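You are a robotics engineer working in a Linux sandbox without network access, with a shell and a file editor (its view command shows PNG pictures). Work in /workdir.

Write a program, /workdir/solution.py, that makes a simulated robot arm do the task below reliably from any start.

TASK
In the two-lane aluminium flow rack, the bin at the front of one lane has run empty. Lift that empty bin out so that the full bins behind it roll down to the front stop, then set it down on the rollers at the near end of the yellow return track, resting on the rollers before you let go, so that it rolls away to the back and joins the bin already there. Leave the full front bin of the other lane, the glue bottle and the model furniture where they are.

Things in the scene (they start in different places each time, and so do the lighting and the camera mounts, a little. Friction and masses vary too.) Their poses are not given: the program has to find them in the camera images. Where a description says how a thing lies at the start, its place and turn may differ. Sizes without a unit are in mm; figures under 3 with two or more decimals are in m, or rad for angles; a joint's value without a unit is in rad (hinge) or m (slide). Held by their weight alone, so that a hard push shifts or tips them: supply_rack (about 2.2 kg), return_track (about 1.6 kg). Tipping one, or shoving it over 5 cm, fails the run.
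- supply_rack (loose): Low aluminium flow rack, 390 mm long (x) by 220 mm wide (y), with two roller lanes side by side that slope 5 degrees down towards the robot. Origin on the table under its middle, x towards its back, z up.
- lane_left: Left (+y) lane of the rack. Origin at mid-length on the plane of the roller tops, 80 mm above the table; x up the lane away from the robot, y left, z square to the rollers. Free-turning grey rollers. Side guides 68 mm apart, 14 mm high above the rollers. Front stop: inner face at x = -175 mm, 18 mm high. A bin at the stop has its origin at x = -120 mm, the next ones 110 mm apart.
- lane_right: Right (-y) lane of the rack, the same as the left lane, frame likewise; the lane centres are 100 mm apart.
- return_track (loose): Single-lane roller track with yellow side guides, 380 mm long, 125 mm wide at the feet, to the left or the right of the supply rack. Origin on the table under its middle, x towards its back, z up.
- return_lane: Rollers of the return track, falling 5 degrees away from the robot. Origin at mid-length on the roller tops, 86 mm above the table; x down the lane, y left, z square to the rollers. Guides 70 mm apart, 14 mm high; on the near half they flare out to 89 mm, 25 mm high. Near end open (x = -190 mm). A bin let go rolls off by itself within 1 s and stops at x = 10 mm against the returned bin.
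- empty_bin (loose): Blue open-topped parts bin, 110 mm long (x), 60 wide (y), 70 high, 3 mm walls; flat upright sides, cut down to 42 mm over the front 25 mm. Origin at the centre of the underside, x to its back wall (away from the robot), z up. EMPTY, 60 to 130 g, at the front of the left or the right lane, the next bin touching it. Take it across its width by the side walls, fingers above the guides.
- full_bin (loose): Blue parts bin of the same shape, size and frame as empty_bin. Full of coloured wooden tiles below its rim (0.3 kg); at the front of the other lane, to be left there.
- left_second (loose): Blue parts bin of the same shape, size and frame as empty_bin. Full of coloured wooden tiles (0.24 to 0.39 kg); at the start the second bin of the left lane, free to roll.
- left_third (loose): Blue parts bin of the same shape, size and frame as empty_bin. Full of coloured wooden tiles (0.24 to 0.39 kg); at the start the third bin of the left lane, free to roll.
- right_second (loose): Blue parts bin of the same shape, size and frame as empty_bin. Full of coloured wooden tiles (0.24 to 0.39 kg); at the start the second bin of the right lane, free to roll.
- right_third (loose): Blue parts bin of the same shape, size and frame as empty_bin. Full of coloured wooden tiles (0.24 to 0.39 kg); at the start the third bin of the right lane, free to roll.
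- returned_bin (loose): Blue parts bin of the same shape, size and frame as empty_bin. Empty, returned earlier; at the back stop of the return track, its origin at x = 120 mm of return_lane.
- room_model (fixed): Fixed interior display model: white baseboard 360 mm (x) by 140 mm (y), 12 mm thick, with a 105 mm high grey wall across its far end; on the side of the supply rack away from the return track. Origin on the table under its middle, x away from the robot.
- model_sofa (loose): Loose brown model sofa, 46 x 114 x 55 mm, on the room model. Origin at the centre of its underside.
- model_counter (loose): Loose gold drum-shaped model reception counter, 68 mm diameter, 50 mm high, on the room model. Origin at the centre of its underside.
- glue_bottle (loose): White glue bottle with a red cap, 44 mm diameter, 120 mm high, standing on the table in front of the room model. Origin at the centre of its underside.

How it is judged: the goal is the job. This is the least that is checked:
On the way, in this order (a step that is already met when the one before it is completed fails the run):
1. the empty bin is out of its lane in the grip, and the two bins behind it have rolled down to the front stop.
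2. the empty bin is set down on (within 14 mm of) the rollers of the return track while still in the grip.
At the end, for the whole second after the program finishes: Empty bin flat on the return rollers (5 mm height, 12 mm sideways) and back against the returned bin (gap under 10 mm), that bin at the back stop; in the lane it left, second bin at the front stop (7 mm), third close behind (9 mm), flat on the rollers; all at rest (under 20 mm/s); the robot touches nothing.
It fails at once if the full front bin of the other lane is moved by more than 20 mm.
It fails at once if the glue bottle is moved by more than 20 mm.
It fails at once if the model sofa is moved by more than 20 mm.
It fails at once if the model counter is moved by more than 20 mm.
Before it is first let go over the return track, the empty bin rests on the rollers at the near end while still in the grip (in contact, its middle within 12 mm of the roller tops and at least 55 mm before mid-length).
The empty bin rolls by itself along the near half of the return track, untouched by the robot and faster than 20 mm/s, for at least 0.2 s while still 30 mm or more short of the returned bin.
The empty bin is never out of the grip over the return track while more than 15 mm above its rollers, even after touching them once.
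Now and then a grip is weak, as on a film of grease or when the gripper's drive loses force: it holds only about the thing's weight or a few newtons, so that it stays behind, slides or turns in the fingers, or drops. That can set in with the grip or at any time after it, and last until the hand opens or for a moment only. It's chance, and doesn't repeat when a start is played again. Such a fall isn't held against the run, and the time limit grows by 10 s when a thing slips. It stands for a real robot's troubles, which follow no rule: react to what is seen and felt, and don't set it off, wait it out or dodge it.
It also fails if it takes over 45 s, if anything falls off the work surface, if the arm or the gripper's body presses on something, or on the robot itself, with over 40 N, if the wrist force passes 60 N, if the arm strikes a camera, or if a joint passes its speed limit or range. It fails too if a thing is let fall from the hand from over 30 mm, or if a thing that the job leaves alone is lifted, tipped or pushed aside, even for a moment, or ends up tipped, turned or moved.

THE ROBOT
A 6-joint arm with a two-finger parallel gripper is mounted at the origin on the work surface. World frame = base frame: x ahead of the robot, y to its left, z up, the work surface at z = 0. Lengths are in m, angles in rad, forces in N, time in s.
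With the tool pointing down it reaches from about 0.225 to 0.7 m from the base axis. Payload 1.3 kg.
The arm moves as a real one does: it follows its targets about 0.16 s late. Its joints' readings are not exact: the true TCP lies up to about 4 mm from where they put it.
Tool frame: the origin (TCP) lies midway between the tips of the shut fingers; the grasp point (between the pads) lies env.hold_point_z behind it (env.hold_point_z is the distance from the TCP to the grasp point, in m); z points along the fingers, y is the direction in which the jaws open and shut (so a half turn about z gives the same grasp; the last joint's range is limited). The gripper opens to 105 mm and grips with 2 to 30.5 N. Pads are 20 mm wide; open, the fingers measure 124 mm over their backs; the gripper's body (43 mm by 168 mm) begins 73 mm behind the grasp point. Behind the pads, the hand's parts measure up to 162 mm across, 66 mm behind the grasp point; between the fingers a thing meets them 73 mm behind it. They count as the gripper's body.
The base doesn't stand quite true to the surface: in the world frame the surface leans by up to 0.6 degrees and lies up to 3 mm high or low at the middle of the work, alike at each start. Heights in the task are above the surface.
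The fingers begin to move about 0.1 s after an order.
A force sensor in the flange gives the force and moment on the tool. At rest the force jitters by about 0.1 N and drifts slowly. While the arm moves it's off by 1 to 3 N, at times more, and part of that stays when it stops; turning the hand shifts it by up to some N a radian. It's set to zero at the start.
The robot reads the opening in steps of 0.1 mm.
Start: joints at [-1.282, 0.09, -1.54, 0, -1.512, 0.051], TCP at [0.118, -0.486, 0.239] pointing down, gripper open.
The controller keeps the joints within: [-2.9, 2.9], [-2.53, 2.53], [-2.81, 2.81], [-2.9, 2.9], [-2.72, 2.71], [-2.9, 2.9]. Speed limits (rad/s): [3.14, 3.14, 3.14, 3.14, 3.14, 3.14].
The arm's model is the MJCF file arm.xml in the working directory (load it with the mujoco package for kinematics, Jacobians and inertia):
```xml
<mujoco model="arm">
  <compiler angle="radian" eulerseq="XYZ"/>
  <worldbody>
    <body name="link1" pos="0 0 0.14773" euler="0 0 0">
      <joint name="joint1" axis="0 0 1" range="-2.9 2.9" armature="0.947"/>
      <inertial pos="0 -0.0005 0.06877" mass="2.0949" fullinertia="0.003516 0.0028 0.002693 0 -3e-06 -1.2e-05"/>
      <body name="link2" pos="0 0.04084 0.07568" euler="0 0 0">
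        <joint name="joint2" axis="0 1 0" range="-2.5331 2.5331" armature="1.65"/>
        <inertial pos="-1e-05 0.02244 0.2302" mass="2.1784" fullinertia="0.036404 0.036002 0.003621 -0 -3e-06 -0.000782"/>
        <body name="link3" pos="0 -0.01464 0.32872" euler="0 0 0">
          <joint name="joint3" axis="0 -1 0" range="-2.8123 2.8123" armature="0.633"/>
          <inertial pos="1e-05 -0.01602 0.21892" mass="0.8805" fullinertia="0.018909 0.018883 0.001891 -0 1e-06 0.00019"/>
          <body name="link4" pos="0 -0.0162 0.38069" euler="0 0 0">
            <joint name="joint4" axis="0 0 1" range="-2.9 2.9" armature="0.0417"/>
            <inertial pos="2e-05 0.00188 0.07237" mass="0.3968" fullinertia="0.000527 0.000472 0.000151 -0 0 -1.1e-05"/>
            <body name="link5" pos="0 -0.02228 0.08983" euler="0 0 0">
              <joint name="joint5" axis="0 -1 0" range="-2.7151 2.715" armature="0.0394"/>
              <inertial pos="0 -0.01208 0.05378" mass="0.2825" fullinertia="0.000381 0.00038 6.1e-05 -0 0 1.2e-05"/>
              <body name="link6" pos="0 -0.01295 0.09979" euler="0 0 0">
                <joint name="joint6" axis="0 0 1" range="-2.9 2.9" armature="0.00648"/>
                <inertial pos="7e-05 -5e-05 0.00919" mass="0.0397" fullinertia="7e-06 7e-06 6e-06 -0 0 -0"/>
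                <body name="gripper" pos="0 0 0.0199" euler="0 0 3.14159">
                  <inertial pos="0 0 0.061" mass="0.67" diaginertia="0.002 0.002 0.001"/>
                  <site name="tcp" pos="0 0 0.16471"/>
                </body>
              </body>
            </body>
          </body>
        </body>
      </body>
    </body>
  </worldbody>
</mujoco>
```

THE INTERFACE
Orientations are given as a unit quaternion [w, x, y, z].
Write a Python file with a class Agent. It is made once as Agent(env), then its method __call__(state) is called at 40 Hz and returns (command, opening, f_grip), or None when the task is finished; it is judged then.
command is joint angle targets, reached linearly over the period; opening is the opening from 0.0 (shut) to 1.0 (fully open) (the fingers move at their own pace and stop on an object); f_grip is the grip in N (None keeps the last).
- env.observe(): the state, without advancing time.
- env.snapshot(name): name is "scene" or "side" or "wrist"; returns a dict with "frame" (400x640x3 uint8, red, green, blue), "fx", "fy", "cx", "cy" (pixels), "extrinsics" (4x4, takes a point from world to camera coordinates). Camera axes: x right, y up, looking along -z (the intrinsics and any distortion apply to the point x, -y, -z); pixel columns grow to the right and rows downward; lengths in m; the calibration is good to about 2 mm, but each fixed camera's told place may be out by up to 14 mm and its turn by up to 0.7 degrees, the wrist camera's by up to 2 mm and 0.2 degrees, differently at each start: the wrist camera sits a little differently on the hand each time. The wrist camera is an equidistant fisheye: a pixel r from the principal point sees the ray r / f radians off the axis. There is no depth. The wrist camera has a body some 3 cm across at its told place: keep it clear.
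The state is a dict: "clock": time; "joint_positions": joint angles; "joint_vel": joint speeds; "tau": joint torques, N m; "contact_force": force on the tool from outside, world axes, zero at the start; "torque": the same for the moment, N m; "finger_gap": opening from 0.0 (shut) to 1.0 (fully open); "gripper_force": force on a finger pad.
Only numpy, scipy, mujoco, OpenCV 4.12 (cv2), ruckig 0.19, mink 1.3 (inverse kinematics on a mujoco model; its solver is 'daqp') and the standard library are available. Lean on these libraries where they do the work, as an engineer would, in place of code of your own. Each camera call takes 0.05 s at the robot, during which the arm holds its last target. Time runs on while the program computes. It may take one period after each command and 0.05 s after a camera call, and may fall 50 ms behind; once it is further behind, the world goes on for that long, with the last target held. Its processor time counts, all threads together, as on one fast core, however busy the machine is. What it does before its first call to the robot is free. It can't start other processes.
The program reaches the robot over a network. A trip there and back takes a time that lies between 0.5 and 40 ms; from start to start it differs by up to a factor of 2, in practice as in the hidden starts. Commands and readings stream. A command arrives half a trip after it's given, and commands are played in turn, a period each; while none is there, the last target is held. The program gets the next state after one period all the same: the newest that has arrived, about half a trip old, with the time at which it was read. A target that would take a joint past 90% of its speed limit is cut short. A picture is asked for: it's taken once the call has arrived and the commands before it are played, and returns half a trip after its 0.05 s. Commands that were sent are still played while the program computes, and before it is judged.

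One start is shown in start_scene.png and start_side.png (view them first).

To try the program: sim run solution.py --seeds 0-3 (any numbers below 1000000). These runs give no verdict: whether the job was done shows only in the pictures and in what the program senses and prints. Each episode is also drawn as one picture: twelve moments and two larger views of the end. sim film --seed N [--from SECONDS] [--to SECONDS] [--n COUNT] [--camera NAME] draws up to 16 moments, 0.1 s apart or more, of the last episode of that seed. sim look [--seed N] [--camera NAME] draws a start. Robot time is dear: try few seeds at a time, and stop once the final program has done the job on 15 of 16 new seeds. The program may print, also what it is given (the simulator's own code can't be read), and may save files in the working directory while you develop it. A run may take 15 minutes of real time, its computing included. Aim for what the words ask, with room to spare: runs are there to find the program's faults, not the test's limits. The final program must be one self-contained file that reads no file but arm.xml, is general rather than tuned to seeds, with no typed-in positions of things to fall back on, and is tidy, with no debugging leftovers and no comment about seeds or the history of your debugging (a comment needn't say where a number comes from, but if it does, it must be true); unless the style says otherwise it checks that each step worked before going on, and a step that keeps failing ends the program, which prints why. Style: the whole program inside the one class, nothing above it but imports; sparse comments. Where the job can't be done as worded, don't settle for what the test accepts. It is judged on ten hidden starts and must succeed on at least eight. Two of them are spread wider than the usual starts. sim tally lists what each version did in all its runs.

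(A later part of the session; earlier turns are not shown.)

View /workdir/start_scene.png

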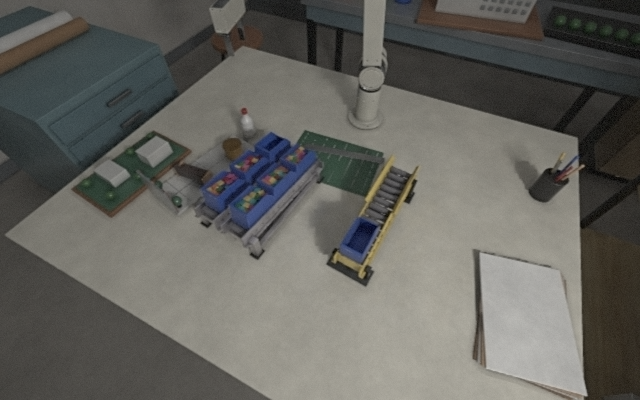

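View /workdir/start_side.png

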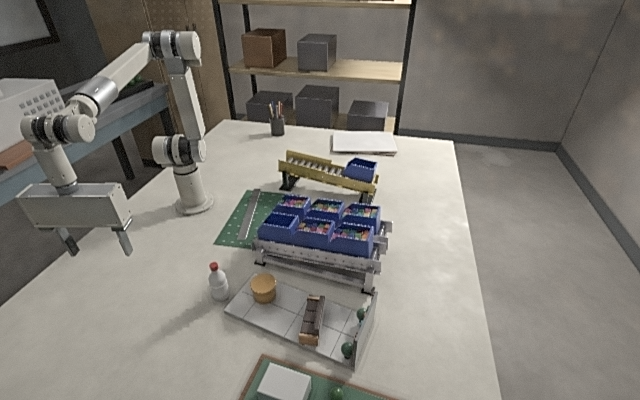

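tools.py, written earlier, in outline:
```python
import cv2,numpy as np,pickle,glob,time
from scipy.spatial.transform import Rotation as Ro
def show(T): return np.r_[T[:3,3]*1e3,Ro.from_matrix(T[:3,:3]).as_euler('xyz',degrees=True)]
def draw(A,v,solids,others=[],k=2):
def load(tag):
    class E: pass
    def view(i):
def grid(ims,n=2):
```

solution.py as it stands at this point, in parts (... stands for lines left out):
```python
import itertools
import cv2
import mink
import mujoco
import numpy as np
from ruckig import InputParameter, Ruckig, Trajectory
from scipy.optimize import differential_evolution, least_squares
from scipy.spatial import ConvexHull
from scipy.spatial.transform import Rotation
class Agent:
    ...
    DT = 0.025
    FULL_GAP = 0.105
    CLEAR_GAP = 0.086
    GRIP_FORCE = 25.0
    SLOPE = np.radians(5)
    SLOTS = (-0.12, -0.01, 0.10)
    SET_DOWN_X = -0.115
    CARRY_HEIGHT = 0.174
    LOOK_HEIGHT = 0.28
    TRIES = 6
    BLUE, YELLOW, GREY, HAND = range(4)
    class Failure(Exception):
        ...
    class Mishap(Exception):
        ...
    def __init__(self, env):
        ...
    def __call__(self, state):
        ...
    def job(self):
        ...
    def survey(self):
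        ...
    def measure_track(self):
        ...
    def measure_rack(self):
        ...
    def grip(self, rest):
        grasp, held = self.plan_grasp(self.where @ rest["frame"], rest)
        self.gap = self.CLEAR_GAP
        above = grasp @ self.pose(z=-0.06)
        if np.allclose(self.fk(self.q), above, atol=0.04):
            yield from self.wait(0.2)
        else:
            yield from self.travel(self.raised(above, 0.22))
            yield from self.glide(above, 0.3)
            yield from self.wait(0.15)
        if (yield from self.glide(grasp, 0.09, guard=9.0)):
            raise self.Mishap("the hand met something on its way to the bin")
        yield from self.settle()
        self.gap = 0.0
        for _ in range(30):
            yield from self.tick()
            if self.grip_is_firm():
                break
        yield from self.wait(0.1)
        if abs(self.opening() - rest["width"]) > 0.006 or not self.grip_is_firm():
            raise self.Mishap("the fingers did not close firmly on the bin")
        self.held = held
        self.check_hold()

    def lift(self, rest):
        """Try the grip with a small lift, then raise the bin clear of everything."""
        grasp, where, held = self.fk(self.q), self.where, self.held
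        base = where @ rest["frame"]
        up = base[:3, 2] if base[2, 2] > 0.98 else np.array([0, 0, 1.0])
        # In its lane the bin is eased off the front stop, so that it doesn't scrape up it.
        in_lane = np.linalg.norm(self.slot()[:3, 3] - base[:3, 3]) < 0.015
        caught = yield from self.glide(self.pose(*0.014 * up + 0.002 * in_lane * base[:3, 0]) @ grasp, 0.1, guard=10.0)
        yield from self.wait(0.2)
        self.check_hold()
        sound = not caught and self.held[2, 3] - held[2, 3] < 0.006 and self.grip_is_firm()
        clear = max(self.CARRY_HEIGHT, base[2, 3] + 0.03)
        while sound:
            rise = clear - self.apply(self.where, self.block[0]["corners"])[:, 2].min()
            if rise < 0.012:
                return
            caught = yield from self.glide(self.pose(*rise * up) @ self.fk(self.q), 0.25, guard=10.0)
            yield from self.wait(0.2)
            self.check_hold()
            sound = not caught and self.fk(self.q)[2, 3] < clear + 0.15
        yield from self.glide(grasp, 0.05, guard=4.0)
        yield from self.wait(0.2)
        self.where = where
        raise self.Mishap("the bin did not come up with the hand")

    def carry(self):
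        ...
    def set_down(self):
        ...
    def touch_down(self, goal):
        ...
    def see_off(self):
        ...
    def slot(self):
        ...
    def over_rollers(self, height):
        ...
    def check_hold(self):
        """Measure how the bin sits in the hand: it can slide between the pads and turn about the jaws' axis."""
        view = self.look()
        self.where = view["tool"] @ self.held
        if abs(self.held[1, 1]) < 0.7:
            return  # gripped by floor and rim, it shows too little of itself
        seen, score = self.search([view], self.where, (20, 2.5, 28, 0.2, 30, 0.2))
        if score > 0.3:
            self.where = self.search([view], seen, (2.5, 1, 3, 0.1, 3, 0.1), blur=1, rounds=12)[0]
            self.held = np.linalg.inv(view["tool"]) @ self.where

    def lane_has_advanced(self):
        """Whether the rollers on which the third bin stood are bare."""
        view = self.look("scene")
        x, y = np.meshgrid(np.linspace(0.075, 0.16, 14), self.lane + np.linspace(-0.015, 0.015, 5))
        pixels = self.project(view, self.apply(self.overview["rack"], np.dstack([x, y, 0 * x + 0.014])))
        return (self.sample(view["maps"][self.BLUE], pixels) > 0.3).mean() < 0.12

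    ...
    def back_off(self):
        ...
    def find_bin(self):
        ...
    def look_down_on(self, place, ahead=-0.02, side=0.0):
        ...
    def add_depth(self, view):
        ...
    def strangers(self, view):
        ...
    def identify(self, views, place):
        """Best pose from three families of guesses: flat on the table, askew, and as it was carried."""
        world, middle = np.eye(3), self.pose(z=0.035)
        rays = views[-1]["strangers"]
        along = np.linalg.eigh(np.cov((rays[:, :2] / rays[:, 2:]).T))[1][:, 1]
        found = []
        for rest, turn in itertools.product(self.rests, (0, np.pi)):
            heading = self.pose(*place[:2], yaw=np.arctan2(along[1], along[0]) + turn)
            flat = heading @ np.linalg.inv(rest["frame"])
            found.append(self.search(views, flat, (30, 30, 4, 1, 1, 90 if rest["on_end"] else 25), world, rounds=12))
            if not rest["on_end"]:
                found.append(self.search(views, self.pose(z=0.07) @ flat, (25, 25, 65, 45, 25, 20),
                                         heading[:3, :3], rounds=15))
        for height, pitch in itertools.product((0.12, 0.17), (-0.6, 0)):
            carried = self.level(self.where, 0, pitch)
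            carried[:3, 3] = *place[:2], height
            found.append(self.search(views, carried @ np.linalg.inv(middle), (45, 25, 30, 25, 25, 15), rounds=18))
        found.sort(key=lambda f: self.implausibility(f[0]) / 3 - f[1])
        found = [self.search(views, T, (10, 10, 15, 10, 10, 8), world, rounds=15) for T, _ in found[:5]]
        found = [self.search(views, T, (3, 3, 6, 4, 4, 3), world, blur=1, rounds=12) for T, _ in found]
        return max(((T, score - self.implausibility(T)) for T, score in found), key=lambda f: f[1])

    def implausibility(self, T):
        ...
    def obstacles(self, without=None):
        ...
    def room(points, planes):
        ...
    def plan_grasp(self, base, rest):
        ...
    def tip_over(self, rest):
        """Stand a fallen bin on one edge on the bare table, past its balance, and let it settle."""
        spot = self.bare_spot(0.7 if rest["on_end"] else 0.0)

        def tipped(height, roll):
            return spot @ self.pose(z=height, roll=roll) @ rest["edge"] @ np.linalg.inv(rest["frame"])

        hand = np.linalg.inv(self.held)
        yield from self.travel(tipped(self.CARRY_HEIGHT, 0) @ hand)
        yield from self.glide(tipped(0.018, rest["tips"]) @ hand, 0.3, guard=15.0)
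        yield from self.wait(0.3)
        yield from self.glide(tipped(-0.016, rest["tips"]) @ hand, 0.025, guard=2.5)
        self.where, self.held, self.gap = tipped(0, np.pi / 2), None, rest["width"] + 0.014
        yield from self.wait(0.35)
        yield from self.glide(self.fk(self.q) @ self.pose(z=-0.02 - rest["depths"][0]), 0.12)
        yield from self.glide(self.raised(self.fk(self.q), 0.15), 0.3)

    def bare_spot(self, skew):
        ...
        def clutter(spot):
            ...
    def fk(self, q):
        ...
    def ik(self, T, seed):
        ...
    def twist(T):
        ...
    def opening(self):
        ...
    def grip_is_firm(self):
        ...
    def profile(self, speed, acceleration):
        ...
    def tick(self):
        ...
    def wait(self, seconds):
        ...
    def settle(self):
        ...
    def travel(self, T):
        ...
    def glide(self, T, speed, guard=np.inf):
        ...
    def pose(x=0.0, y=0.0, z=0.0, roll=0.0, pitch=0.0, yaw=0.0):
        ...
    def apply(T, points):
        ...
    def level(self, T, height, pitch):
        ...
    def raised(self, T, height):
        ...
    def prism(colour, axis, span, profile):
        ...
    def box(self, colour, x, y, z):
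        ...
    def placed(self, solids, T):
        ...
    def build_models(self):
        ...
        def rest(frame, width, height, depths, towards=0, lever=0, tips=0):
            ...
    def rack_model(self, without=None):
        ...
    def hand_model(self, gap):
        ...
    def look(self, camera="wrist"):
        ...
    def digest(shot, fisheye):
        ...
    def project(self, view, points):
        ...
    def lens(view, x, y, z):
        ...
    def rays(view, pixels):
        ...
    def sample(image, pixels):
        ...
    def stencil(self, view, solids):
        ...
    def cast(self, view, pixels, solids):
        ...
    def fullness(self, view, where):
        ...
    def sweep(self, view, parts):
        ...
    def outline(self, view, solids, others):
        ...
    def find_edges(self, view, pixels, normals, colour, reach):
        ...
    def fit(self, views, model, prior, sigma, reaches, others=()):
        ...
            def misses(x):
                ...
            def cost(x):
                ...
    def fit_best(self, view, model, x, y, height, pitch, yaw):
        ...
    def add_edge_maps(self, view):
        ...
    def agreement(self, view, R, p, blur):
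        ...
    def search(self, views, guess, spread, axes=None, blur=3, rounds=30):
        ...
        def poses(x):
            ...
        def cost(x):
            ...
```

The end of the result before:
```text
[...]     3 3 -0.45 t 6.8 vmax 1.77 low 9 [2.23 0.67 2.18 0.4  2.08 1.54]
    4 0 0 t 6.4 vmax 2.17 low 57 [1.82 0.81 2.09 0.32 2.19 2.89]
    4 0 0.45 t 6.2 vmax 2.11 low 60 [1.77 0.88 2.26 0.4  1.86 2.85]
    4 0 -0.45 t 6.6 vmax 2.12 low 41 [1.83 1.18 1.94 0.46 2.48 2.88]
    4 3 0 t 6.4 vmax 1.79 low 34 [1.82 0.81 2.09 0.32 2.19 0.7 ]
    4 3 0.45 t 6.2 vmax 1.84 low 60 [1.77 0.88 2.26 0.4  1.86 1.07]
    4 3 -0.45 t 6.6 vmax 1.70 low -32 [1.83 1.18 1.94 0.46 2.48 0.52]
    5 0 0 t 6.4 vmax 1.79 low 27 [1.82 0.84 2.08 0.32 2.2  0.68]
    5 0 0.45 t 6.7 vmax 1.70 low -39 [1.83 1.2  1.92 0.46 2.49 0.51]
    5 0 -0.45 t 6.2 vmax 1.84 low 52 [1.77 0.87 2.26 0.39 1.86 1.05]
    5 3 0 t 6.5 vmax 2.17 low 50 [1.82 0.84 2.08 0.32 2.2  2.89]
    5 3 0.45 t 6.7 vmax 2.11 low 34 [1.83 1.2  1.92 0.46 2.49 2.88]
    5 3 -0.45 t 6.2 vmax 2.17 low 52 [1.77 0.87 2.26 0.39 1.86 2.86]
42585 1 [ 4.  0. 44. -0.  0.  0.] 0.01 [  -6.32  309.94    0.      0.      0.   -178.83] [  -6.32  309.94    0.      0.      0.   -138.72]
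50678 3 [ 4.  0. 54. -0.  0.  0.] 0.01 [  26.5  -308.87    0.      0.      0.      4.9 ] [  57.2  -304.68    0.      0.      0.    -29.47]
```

```bash
cd /workdir; python - <<'E'
s=open('solution.py').read()
def between(a,b,new):
    global s
    i=s.index(a);j=s.index(b);s=s[:i]+new+s[j:]
def rep(a,b):
    global s
    assert s.count(a)==1,(a,s.count(a));s=s.replace(a,b)
between("        seen, score = self.search([view], self.where, (20, 2.5","    def lane_has_advanced",'''        found = []
        for spread, rounds, favour in (((3, 2.5, 3, 0.2, 4, 0.2), 10, 0.04), ((20, 2.5, 28, 0.2, 30, 0.2), 30, 0.0)):
            seen = self.search([view], self.where, spread, rounds=rounds)[0]
            seen, score = self.search([view], seen, (2.5, 1, 3, 0.1, 3, 0.1), blur=1, rounds=10)
            found.append((score + favour, seen))
        score, seen = max(found, key=lambda f: f[0])
        if score > 0.25:
            self.where, self.held = seen, np.linalg.inv(view["tool"]) @ seen
        self.dbg=[f[0] for f in found]

''')
rep('self.bare_spot(0.7 if','self.bare_spot(0.85 if')
rep('''        hand = np.linalg.inv(self.held)
''','''        hand, roll = np.linalg.inv(self.held), rest["tips"]
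        while (tipped(0, roll) @ hand)[2, 2] > -0.35:
            roll -= 0.05
''')
s=s.replace('tipped(0.018, rest["tips"])','tipped(0.018, roll)').replace('tipped(-0.016, rest["tips"])','tipped(-0.016, roll)')
open('solution.py','w').write(s)
E
cat > t14.py <<'E'
from tools import *
rng=np.random.default_rng(1);bad=0;N=0
for f in sorted(glob.glob('d/r*.pkl')):
  A,R,view=load(f[3:-4]+'.'[:0]);
  for i,s in enumerate(R['shots']):
    if s.get('who','check_hold' if s['held'] is not None else '')!='check_hold' or s['state']['finger_gap']<.5: continue
    v=view(i);A.look,l=(lambda:v),A.look;G=A.pose(.004,0,.038)@A.down
    A.held=np.linalg.inv(G);t0=time.time();A.check_hold();t0=time.time()-t0;ref=np.linalg.inv(A.held)@A.down;d=np.array(A.dbg);e=[]
    for k in range(3):
        A.held=np.linalg.inv(ref@A.pose(rng.uniform(-.008,.008),0,rng.uniform(-.024,.008),pitch=rng.uniform(-.3,.3))@A.down);A.check_hold()
        x=show(np.linalg.inv(ref)@np.linalg.inv(A.held)@A.down);e.append(max(abs(x[[0,2,4]])));N+=1;bad+=e[-1]>4
    A.look=l;print(f[3:9],i,show(ref)[[0,1,2,4]],d,np.array(e),round(t0,2))
print(bad,N)
E
python t14.py
```

```text
07462. 5 [ 3.95 -0.28 37.93 -1.2 ] [0.44 0.39] [0.26 0.37 0.32] 0.09
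07462. 6 [ 2.57 -0.53 37.46  1.92] [0.46 0.42] [ 4.51  2.11 19.71] 0.09
07462. 7 [ 2.08 -0.44 37.48  1.18] [0.45 0.41] [0.1  0.08 1.59] 0.08
07462. 9 [ 3.46 -0.52 37.56 -0.07] [0.49 0.43] [0.12 0.2  0.25] 0.11
07462. 10 [ 3.06 -0.39 37.67 -0.35] [0.41 0.39] [0.26 0.4  0.13] 0.08
07462. 11 [ 3.29 -0.52 37.49 -0.98] [0.46 0.42] [0.09 0.61 0.09] 0.09
24050i 5 [ 3.91 -0.28 39.38 -0.4 ] [0.43 0.4 ] [0.23 0.24 0.24] 0.08
24050i 6 [ 2.37 -0.18 39.34  1.91] [0.54 0.51] [0.16 0.07 0.08] 0.1
24050i 7 [ 1.98 -0.1  39.27  1.26] [0.52 0.47] [0.05 0.11 0.06] 0.08
24050i 9 [ 4.  0. 38.  0.] [-1.26 -0.87] [ 9.91 21.99 12.  ] 0.09
24695i 5 [ 4.5   0.37 37.99  0.41] [0.53 0.49] [0.07 0.06 0.68] 0.09
24695i 6 [ 4.45  0.32 38.08  0.47] [0.55 0.49] [0.06 0.25 0.39] 0.08
24695i 7 [ 4.25  0.43 38.27 -0.42] [0.52 0.49] [0.08 0.04 0.04] 0.09
24695i 9 [ 4.  0. 38.  0.] [-2.21 -1.49] [2.72 7.79 9.65] 0.1
32146. 4 [ 3.78  0.15 37.65 -0.26] [0.44 0.4 ] [0.07 0.02 0.09] 0.08
32146. 5 [ 5.38  0.07 49.07 -0.18] [0.28 0.42] [0.29 0.08 0.34] 0.09
42585i 5 [ 4.64 -2.48 39.83 -0.49] [0.52 0.48] [0.19 0.19 0.19] 0.09
42585i 6 [ 4.76 -2.5  39.73 -0.08] [0.53 0.49] [0.19 0.18 0.24] 0.09
42585i 7 [ 4.94 -2.58 39.62 -0.46] [0.57 0.53] [0.05 0.06 0.06] 0.12
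42585i 9 [ 4.  0. 38.  0.] [-1.09 -0.52] [ 4.09 16.61  7.38] 0.09
50678i 5 [ 5.97 -1.06 41.84 -0.57] [0.49 0.46] [0.05 0.1  0.1 ] 0.09
50678i 6 [ 5.66 -1.09 41.42 -0.34] [0.45 0.42] [0.03 1.01 0.08] 0.09
50678i 7 [ 5.92 -1.05 41.85 -0.51] [0.52 0.48] [0.2  0.26 0.18] 0.09
50678i 9 [ 4.  0. 38.  0.] [-2.18 -1.44] [8.55 6.81 7.06] 0.1
59521i 5 [ 4.73 -1.93 39.   -0.19] [0.53 0.5 ] [0.08 0.09 0.13] 0.09
59521i 6 [ 3.42 -1.93 39.6   1.64] [0.52 0.48] [0.05 0.04 0.07] 0.08
59521i 7 [ 4.  0. 38.  0.] [-0.92 -0.47] [ 7.27 16.41 13.97] 0.09
62451i 5 [ 4.54 -0.75 39.22 -0.45] [0.54 0.5 ] [0.03 0.06 0.04] 0.08
62451i 6 [ 4.86 -0.77 39.56 -0.48] [0.59 0.55] [0.15 0.12 0.15] 0.08
62451i 7 [ 4.79 -0.76 39.26  0.41] [0.57 0.53] [0.03 0.06 0.18] 0.09
66415. 5 [ 4.73 -0.05 38.3   0.07] [0.48 0.42] [1.33 1.23 1.3 ] 0.08
66415. 6 [ 4.32 -0.   38.22  0.43] [0.49 0.45] [1.44 8.05 8.31] 0.09
66415. 7 [ 4.67  0.07 38.79 -0.49] [0.52 0.48] [4.64 0.08 0.1 ] 0.09
66415. 9 [ 4.16  0.14 38.76 -0.34] [0.54 0.5 ] [0.12 0.31 0.13] 0.09
66415. 10 [ 4.32  0.11 38.47 -0.05] [0.55 0.52] [0.21 0.15 0.16] 0.1
66415. 11 [ 4.34 -0.07 38.6  -0.16] [0.53 0.49] [0.1  0.18 0.21] 0.1
80675i 5 [ 5.3  -0.21 39.4  -0.34] [0.36 0.32] [0.22 0.16 0.18] 0.08
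80675i 6 [ 5.28 -0.18 39.66 -0.26] [0.41 0.37] [0.18 0.06 0.13] 0.08
80675i 7 [ 9.75  0.8  67.56  2.32] [0.02 0.33] [8.89 3.29 5.38] 0.08
84661. 4 [ 3.77 -0.55 38.08 -0.42] [0.44 0.4 ] [0.15 0.03 0.04] 0.08
84661. 5 [ 4.56 -0.58 39.14 -1.4 ] [0.45 0.41] [0.65 0.65 0.09] 0.08
84661. 6 [ 3.98 -0.56 39.08 -2.55] [0.48 0.45] [0.11 0.12 0.14] 0.08
84661. 7 [ 4.21 -0.63 39.22 -2.89] [0.52 0.48] [0.12 0.02 0.02] 0.08
84661. 8 [ 4.1  -0.61 38.94 -2.85] [0.52 0.48] [0.12 0.09 0.13] 0.08
84661. 9 [ 2.59 -0.62 38.61 -3.55] [0.45 0.41] [0.1  0.14 0.12] 0.08
922428 4 [ 4.3   0.03 39.88 -0.22] [0.49 0.43] [1.37 0.5  0.39] 0.08
922428 5 [ 4.8   0.08 39.74 -0.19] [0.55 0.5 ] [0.2  0.15 0.13] 0.08
922428 6 [ 4.51 -0.08 39.3   0.13] [0.53 0.49] [14.13  0.05  0.25] 0.08
922428 7 [ 4.75 -0.01 39.47  0.36] [0.5  0.44] [0.11 0.04 0.04] 0.08
922428 8 [ 4.65 -0.24 39.26  0.47] [0.54 0.5 ] [0.42 1.11 0.41] 0.09
922428 9 [ 4.56 -0.11 39.24  0.59] [0.54 0.5 ] [0.21 0.08 0.14] 0.08
22 153
```

```bash
cd /workdir; sed -i '/self.dbg=/d' solution.py; sed -i "s/^QUIET=(/QUIET=('fit_best',/" devtail.py; run(){ (cat solution.py devtail.py inj.py; echo "KINDS=['$2']") > dev.py; sim run dev.py --seeds $1 | grep -vE "printed|1 run"; }; run 10 lift; run 14 flare; run 16 gap; run 17 track
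```

```text
seed 10: ran (26.47 s, 2.27 s of it while the program computed)
  peaks (forces smoothed over 0.04 s; joint_speed as a share of its limit): {'wrist_N': 7.67, 'joint_speed': 0.49}
    tag 59521
    INJECT lift 7.44
    Trying again: the bin has slipped out of the fingers
    10.12 #8 find_bin [505.8 124.3 173.2  -2.1  -3.3  -0. ] 0.79 
    10.12 #8 find_bin [506.7 124.  169.7  -3.   -4.   -0.3] 0.74 
    12.64 #10 identify [488.7 119.3  93.7  -4.9 -33.2  -3.6] 1.32
    22.23 touch True [-113.9   -0.1    0.6    0.2   -0.6   -0.4]
    25.04 #18 see_off [ 537.4 -191.1   78.3   -0.1    4.1    4.3] 0.70 
    Done: the empty bin has joined the returned bin.
seed 10 drawn, picture: /workdir/pics/film_25_10.png
seed 14: ran (29.65 s, 2.38 s of it while the program computed)
  peaks (forces smoothed over 0.04 s; joint_speed as a share of its limit): {'wrist_N': 6.67, 'joint_speed': 0.45}
    tag 24050
    INJECT flare 10.34
    Trying again: the bin has slipped out of the fingers
    13.70 #10 find_bin [440.3 403.6 181.9   1.9   6.6  -8.1] -1.03 
    13.70 #10 find_bin [442.7 403.1 185.9   2.    7.6  -7.6] -0.98 
    16.13 #12 identify [529.6 393.   85.1   0.6   6.3  -1.2] 1.58
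    25.80 touch True [-114.3    1.6    1.7    0.3    0.4    0.1]
    28.22 #20 see_off [534.5 392.6  77.5  -0.2   3.9  -1.2] 0.63 
    Done: the empty bin has joined the returned bin.
seed 14 drawn, picture: /workdir/pics/film_26_14.png
seed 16: stopped at 45.00 s: out of time (45.0 s, 3.48 s of it while the program computed)
  peaks (forces smoothed over 0.04 s; joint_speed as a share of its limit): {'wrist_N': 12.68, 'joint_speed': 0.69}
    tag 50678
    INJECT gap 8.69
    Trying again: the bin has slipped out of the fingers
    11.58 #10 find_bin [ 397.3 -283.9  188.    -0.5    2.6   19.8] -0.95 
    11.58 #10 find_bin [ 396.6 -280.3  191.9    0.6    2.5   21.8] -0.94 
    13.83 #12 identify [ 410.  -174.3   70.  -179.5    1.9   48. ] 1.25
    28.68 #16 find_bin [  32.5 -353.6   38.3   90.6   -2.  -174.5] 1.16 
    28.68 #16 find_bin [  34.7 -350.5   42.4   90.6   -1.7 -173. ] 1.10 
    31.02 #18 identify [  33.  -346.2   30.6   90.3    1.6 -173.9] 1.33
    44.57 #22 find_bin [  27.1 -314.9    8.     1.9    0.6 -177. ] 1.36 
    44.57 #22 find_bin [  25.9 -312.5    7.3    2.8   -0.1 -175.7] 1.37 
seed 16 drawn, picture: /workdir/pics/film_27_16.png
seed 17: ran (37.45 s, 2.59 s of it while the program computed)
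  peaks (forces smoothed over 0.04 s; joint_speed as a share of its limit): {'wrist_N': 6.77, 'joint_speed': 0.41}
    tag 42482
    INJECT track 10.60
    Trying again: the bin has slipped out of the fingers
    13.78 #10 find_bin [412.5 313.4 178.1   2.    2.6 -12.5] -1.09 
    13.78 #10 find_bin [415.  314.  182.    2.6   3.6 -13.5] -0.99 
    16.74 #12 identify [497.8 301.   89.8  -0.    8.5   0.6] 1.47
    Trying again: the bin did not come up with the hand
    25.37 #15 find_bin [500.2 303.7  82.3   1.9   5.1   0.5] 1.63 
    25.37 #15 find_bin [500.9 304.1  86.2   0.9   5.2   0.2] 1.63 
    33.61 touch True [-114.3    1.4    1.9   -0.2    0.2    0.1]
    36.00 #23 see_off [505.8 295.4  77.6  -0.7   4.    0.8] 0.68 
    Done: the empty bin has joined the returned bin.
seed 17 drawn, picture: /workdir/pics/film_28_17.png
```

```bash
cd /workdir; ls d; cat > t15.py <<'E'
from tools import *
import sys
A,R,view=load(sys.argv[1])
last=None;out=''
for st,q,g,n in R['trace']:
    k=tuple(x for x in n[1:4] if x!='tick')
    if k!=last:
        if last is None or k[:1]!=last[:1]: out+='\n'+(k[0] if k else '')+':'
        out+=' %s@%.1f'%('/'.join(k[1:]),st['clock']);last=k
print(out)
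for i,s in enumerate(R['shots']):
    if s['who']=='check_hold':
        v=view(i);print(i,'%.1f'%s['state']['clock'],[(show(np.linalg.inv(f[1])@v['tool']@A.down)[[0,2,4]],round(f[2],2)) for f in s.get('fits',[])[1::2]],s['state']['gripper_force'],s['state']['contact_force'])
E
python t15.py 42482i; python - <<'E'
from tools import *
A,R,view=load('42482i')
grid([view(i)['image'][...,::-1].clip(0,255).astype(np.uint8) for i in (11,12,13,14,16,23)],3)
E
```

View /workdir/m.png

```bash
cd /workdir; sim film --seed 16 --from 13.5 --to 28.5 --n 16 --camera side
```

```text
p17992239552.pkl
q17992240719.pkl
r07462.pkl
r24050i.pkl
r24695i.pkl
r32146.pkl
r42482i.pkl
r42585i.pkl
r50678i.pkl
r59521i.pkl
r62451i.pkl
r66415.pkl
r80675i.pkl
r84661.pkl
r922428246.pkl

measure_track: travel@0.0 settle@2.4
measure_rack: travel@2.9 settle@4.0 glide@4.4 settle@5.2
grip: wait@5.8 glide@6.0 settle@7.1 @7.2 wait@7.5
lift: glide@7.6 wait@8.2 glide@8.4 wait@9.3
carry: travel@9.5
set_down: glide@10.6
back_off: wait@11.2 glide@11.6
find_bin: look_down_on/travel@12.7 look_down_on/wait@13.5 look_down_on/travel@13.8 look_down_on/wait@15.1 look_down_on/travel@15.4 look_down_on/wait@16.4
grip: travel@16.7 glide@19.0 wait@19.5 glide@19.7 settle@20.6 @20.7 wait@21.0
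lift: glide@21.1 wait@21.6 glide@21.8 wait@22.4
back_off: wait@22.6 glide@23.0
find_bin: look_down_on/travel@24.3 look_down_on/wait@25.1
grip: travel@25.4 glide@26.3 wait@26.8 glide@27.0 settle@27.9 @28.0 wait@28.3
lift: glide@28.4 wait@28.9 glide@29.1 wait@30.0
carry: travel@30.2
set_down: glide@31.4 settle@32.4 touch_down/touch_down@32.5 wait@33.6
see_off: glide@34.4 travel@35.0 settle@35.7
: @36.0
5 7.6 [(array([ 4.79, 38.96, -0.87]), np.float64(0.45)), (array([ 6.28, 44.72, -0.75]), np.float64(0.35))] 24.959505200386047 [-2.34 -2.2   0.48]
6 8.4 [(array([ 3.08, 39.53,  1.37]), np.float64(0.41)), (array([ 7.76, 44.57, -3.3 ]), np.float64(0.27))] 24.959371984004974 [-1.11 -2.86 -1.39]
7 9.5 [(array([ 4.61, 39.06, -0.37]), np.float64(0.45)), (array([ 4.29, 38.82, -0.51]), np.float64(0.45))] 24.954214096069336 [-1.77 -2.15 -1.28]
9 10.6 [(array([ 4.24, 39.06, -0.43]), np.float64(0.47)), (array([ 4.19, 38.94, -0.41]), np.float64(0.48))] 24.965340793132782 [-3.27 -1.    0.1 ]
13 21.1 [(array([ 1.37, 41.43,  3.25]), np.float64(0.44)), (array([ 0.52, 42.29,  4.71]), np.float64(0.45))] 24.969032406806946 [-1.8  -2.44  1.68]
14 21.8 [(array([ 1.83, 47.58, -0.55]), np.float64(0.3)), (array([ 2.12, 55.96,  3.7 ]), np.float64(0.37))] 4.5815737545490265 [-2.46 -3.55  0.2 ]
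16 28.4 [(array([ 3.07, 38.47, -0.19]), np.float64(0.38)), (array([ 2.99, 38.33, -0.08]), np.float64(0.38))] 24.806548314954853 [-2.21 -2.94  3.2 ]
17 29.1 [(array([ 2.96, 38.3 , -0.08]), np.float64(0.43)), (array([ 2.99, 38.4 , -0.13]), np.float64(0.41))] 24.818228463846026 [-1.85 -2.82 -0.31]
18 30.2 [(array([ 3.05, 38.62,  0.02]), np.float64(0.52)), (array([ 2.97, 38.48,  0.04]), np.float64(0.51))] 24.81716401016456 [-2.44 -2.19 -0.26]
20 31.4 [(array([ 2.72, 38.22,  0.  ]), np.float64(0.42)), (array([ 3.18, 38.04,  0.79]), np.float64(0.41))] 24.817175660136854 [-2.47 -2.22 -0.61]
21 32.5 [(array([ 3.18, 38.01,  0.55]), np.float64(0.52)), (array([ 3.27, 37.85,  0.43]), np.float64(0.52))] 24.81702773962752 [-2.   -3.5   0.22]
22 33.6 [(array([ 2.8 , 38.  , -0.14]), np.float64(0.54)), (array([ 2.79, 37.87, -0.17]), np.float64(0.54))] 24.873272822296713 [-1.79 -3.27  8.  ]
```

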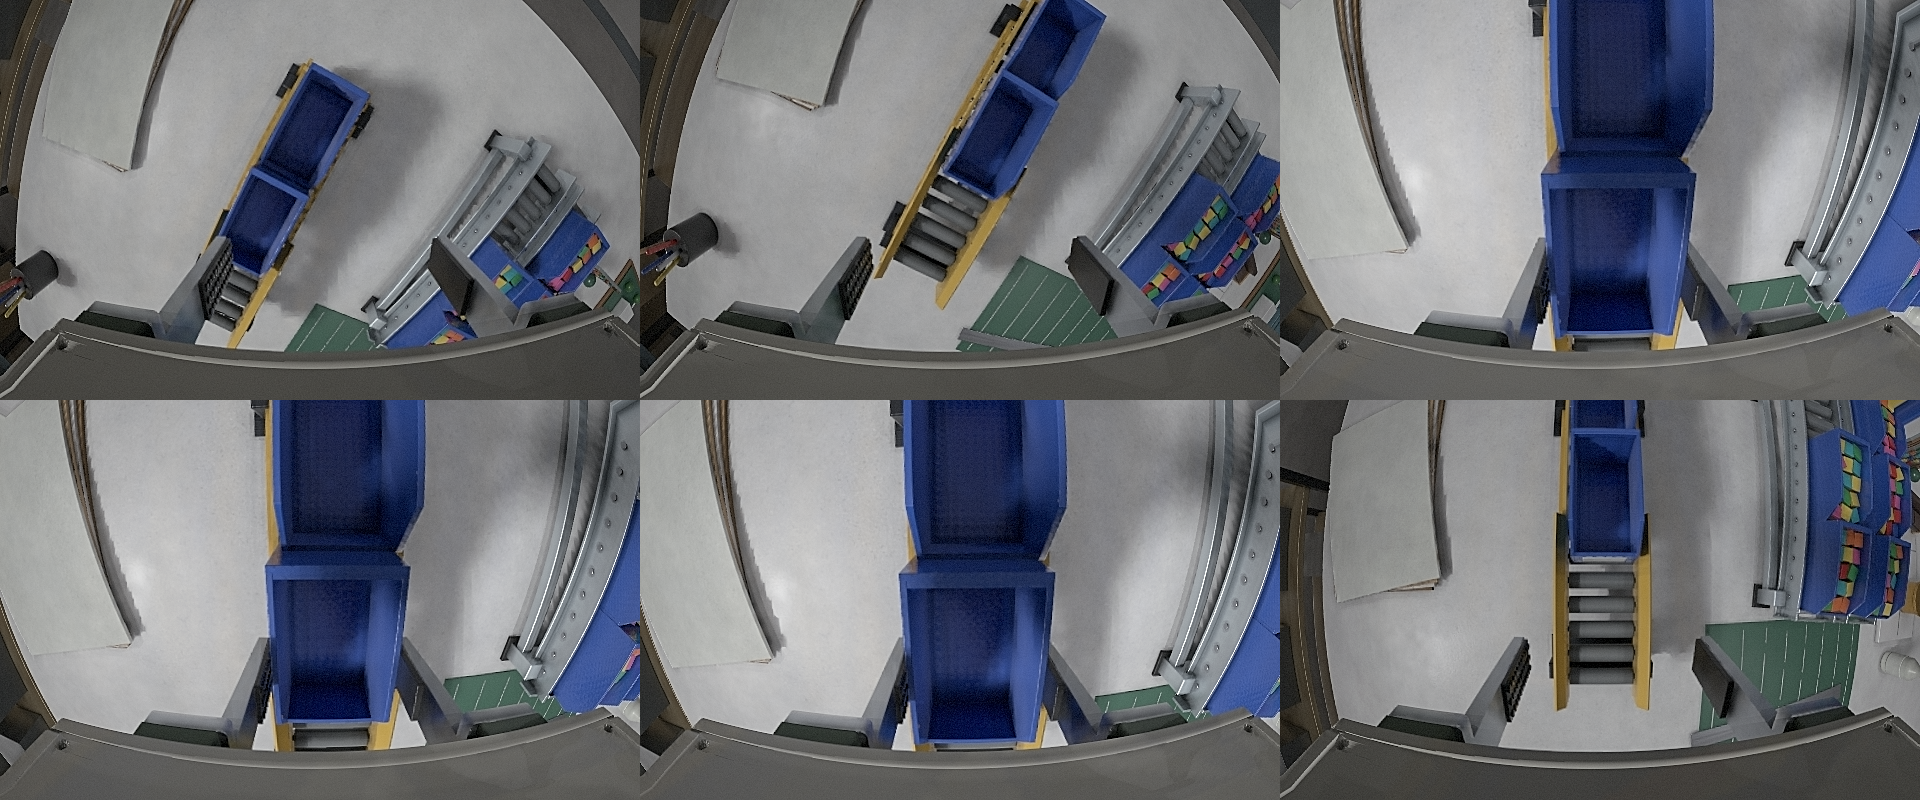

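```text
picture: /workdir/pics/part_2_16.png
```

View /workdir/pics/part_2_16.png

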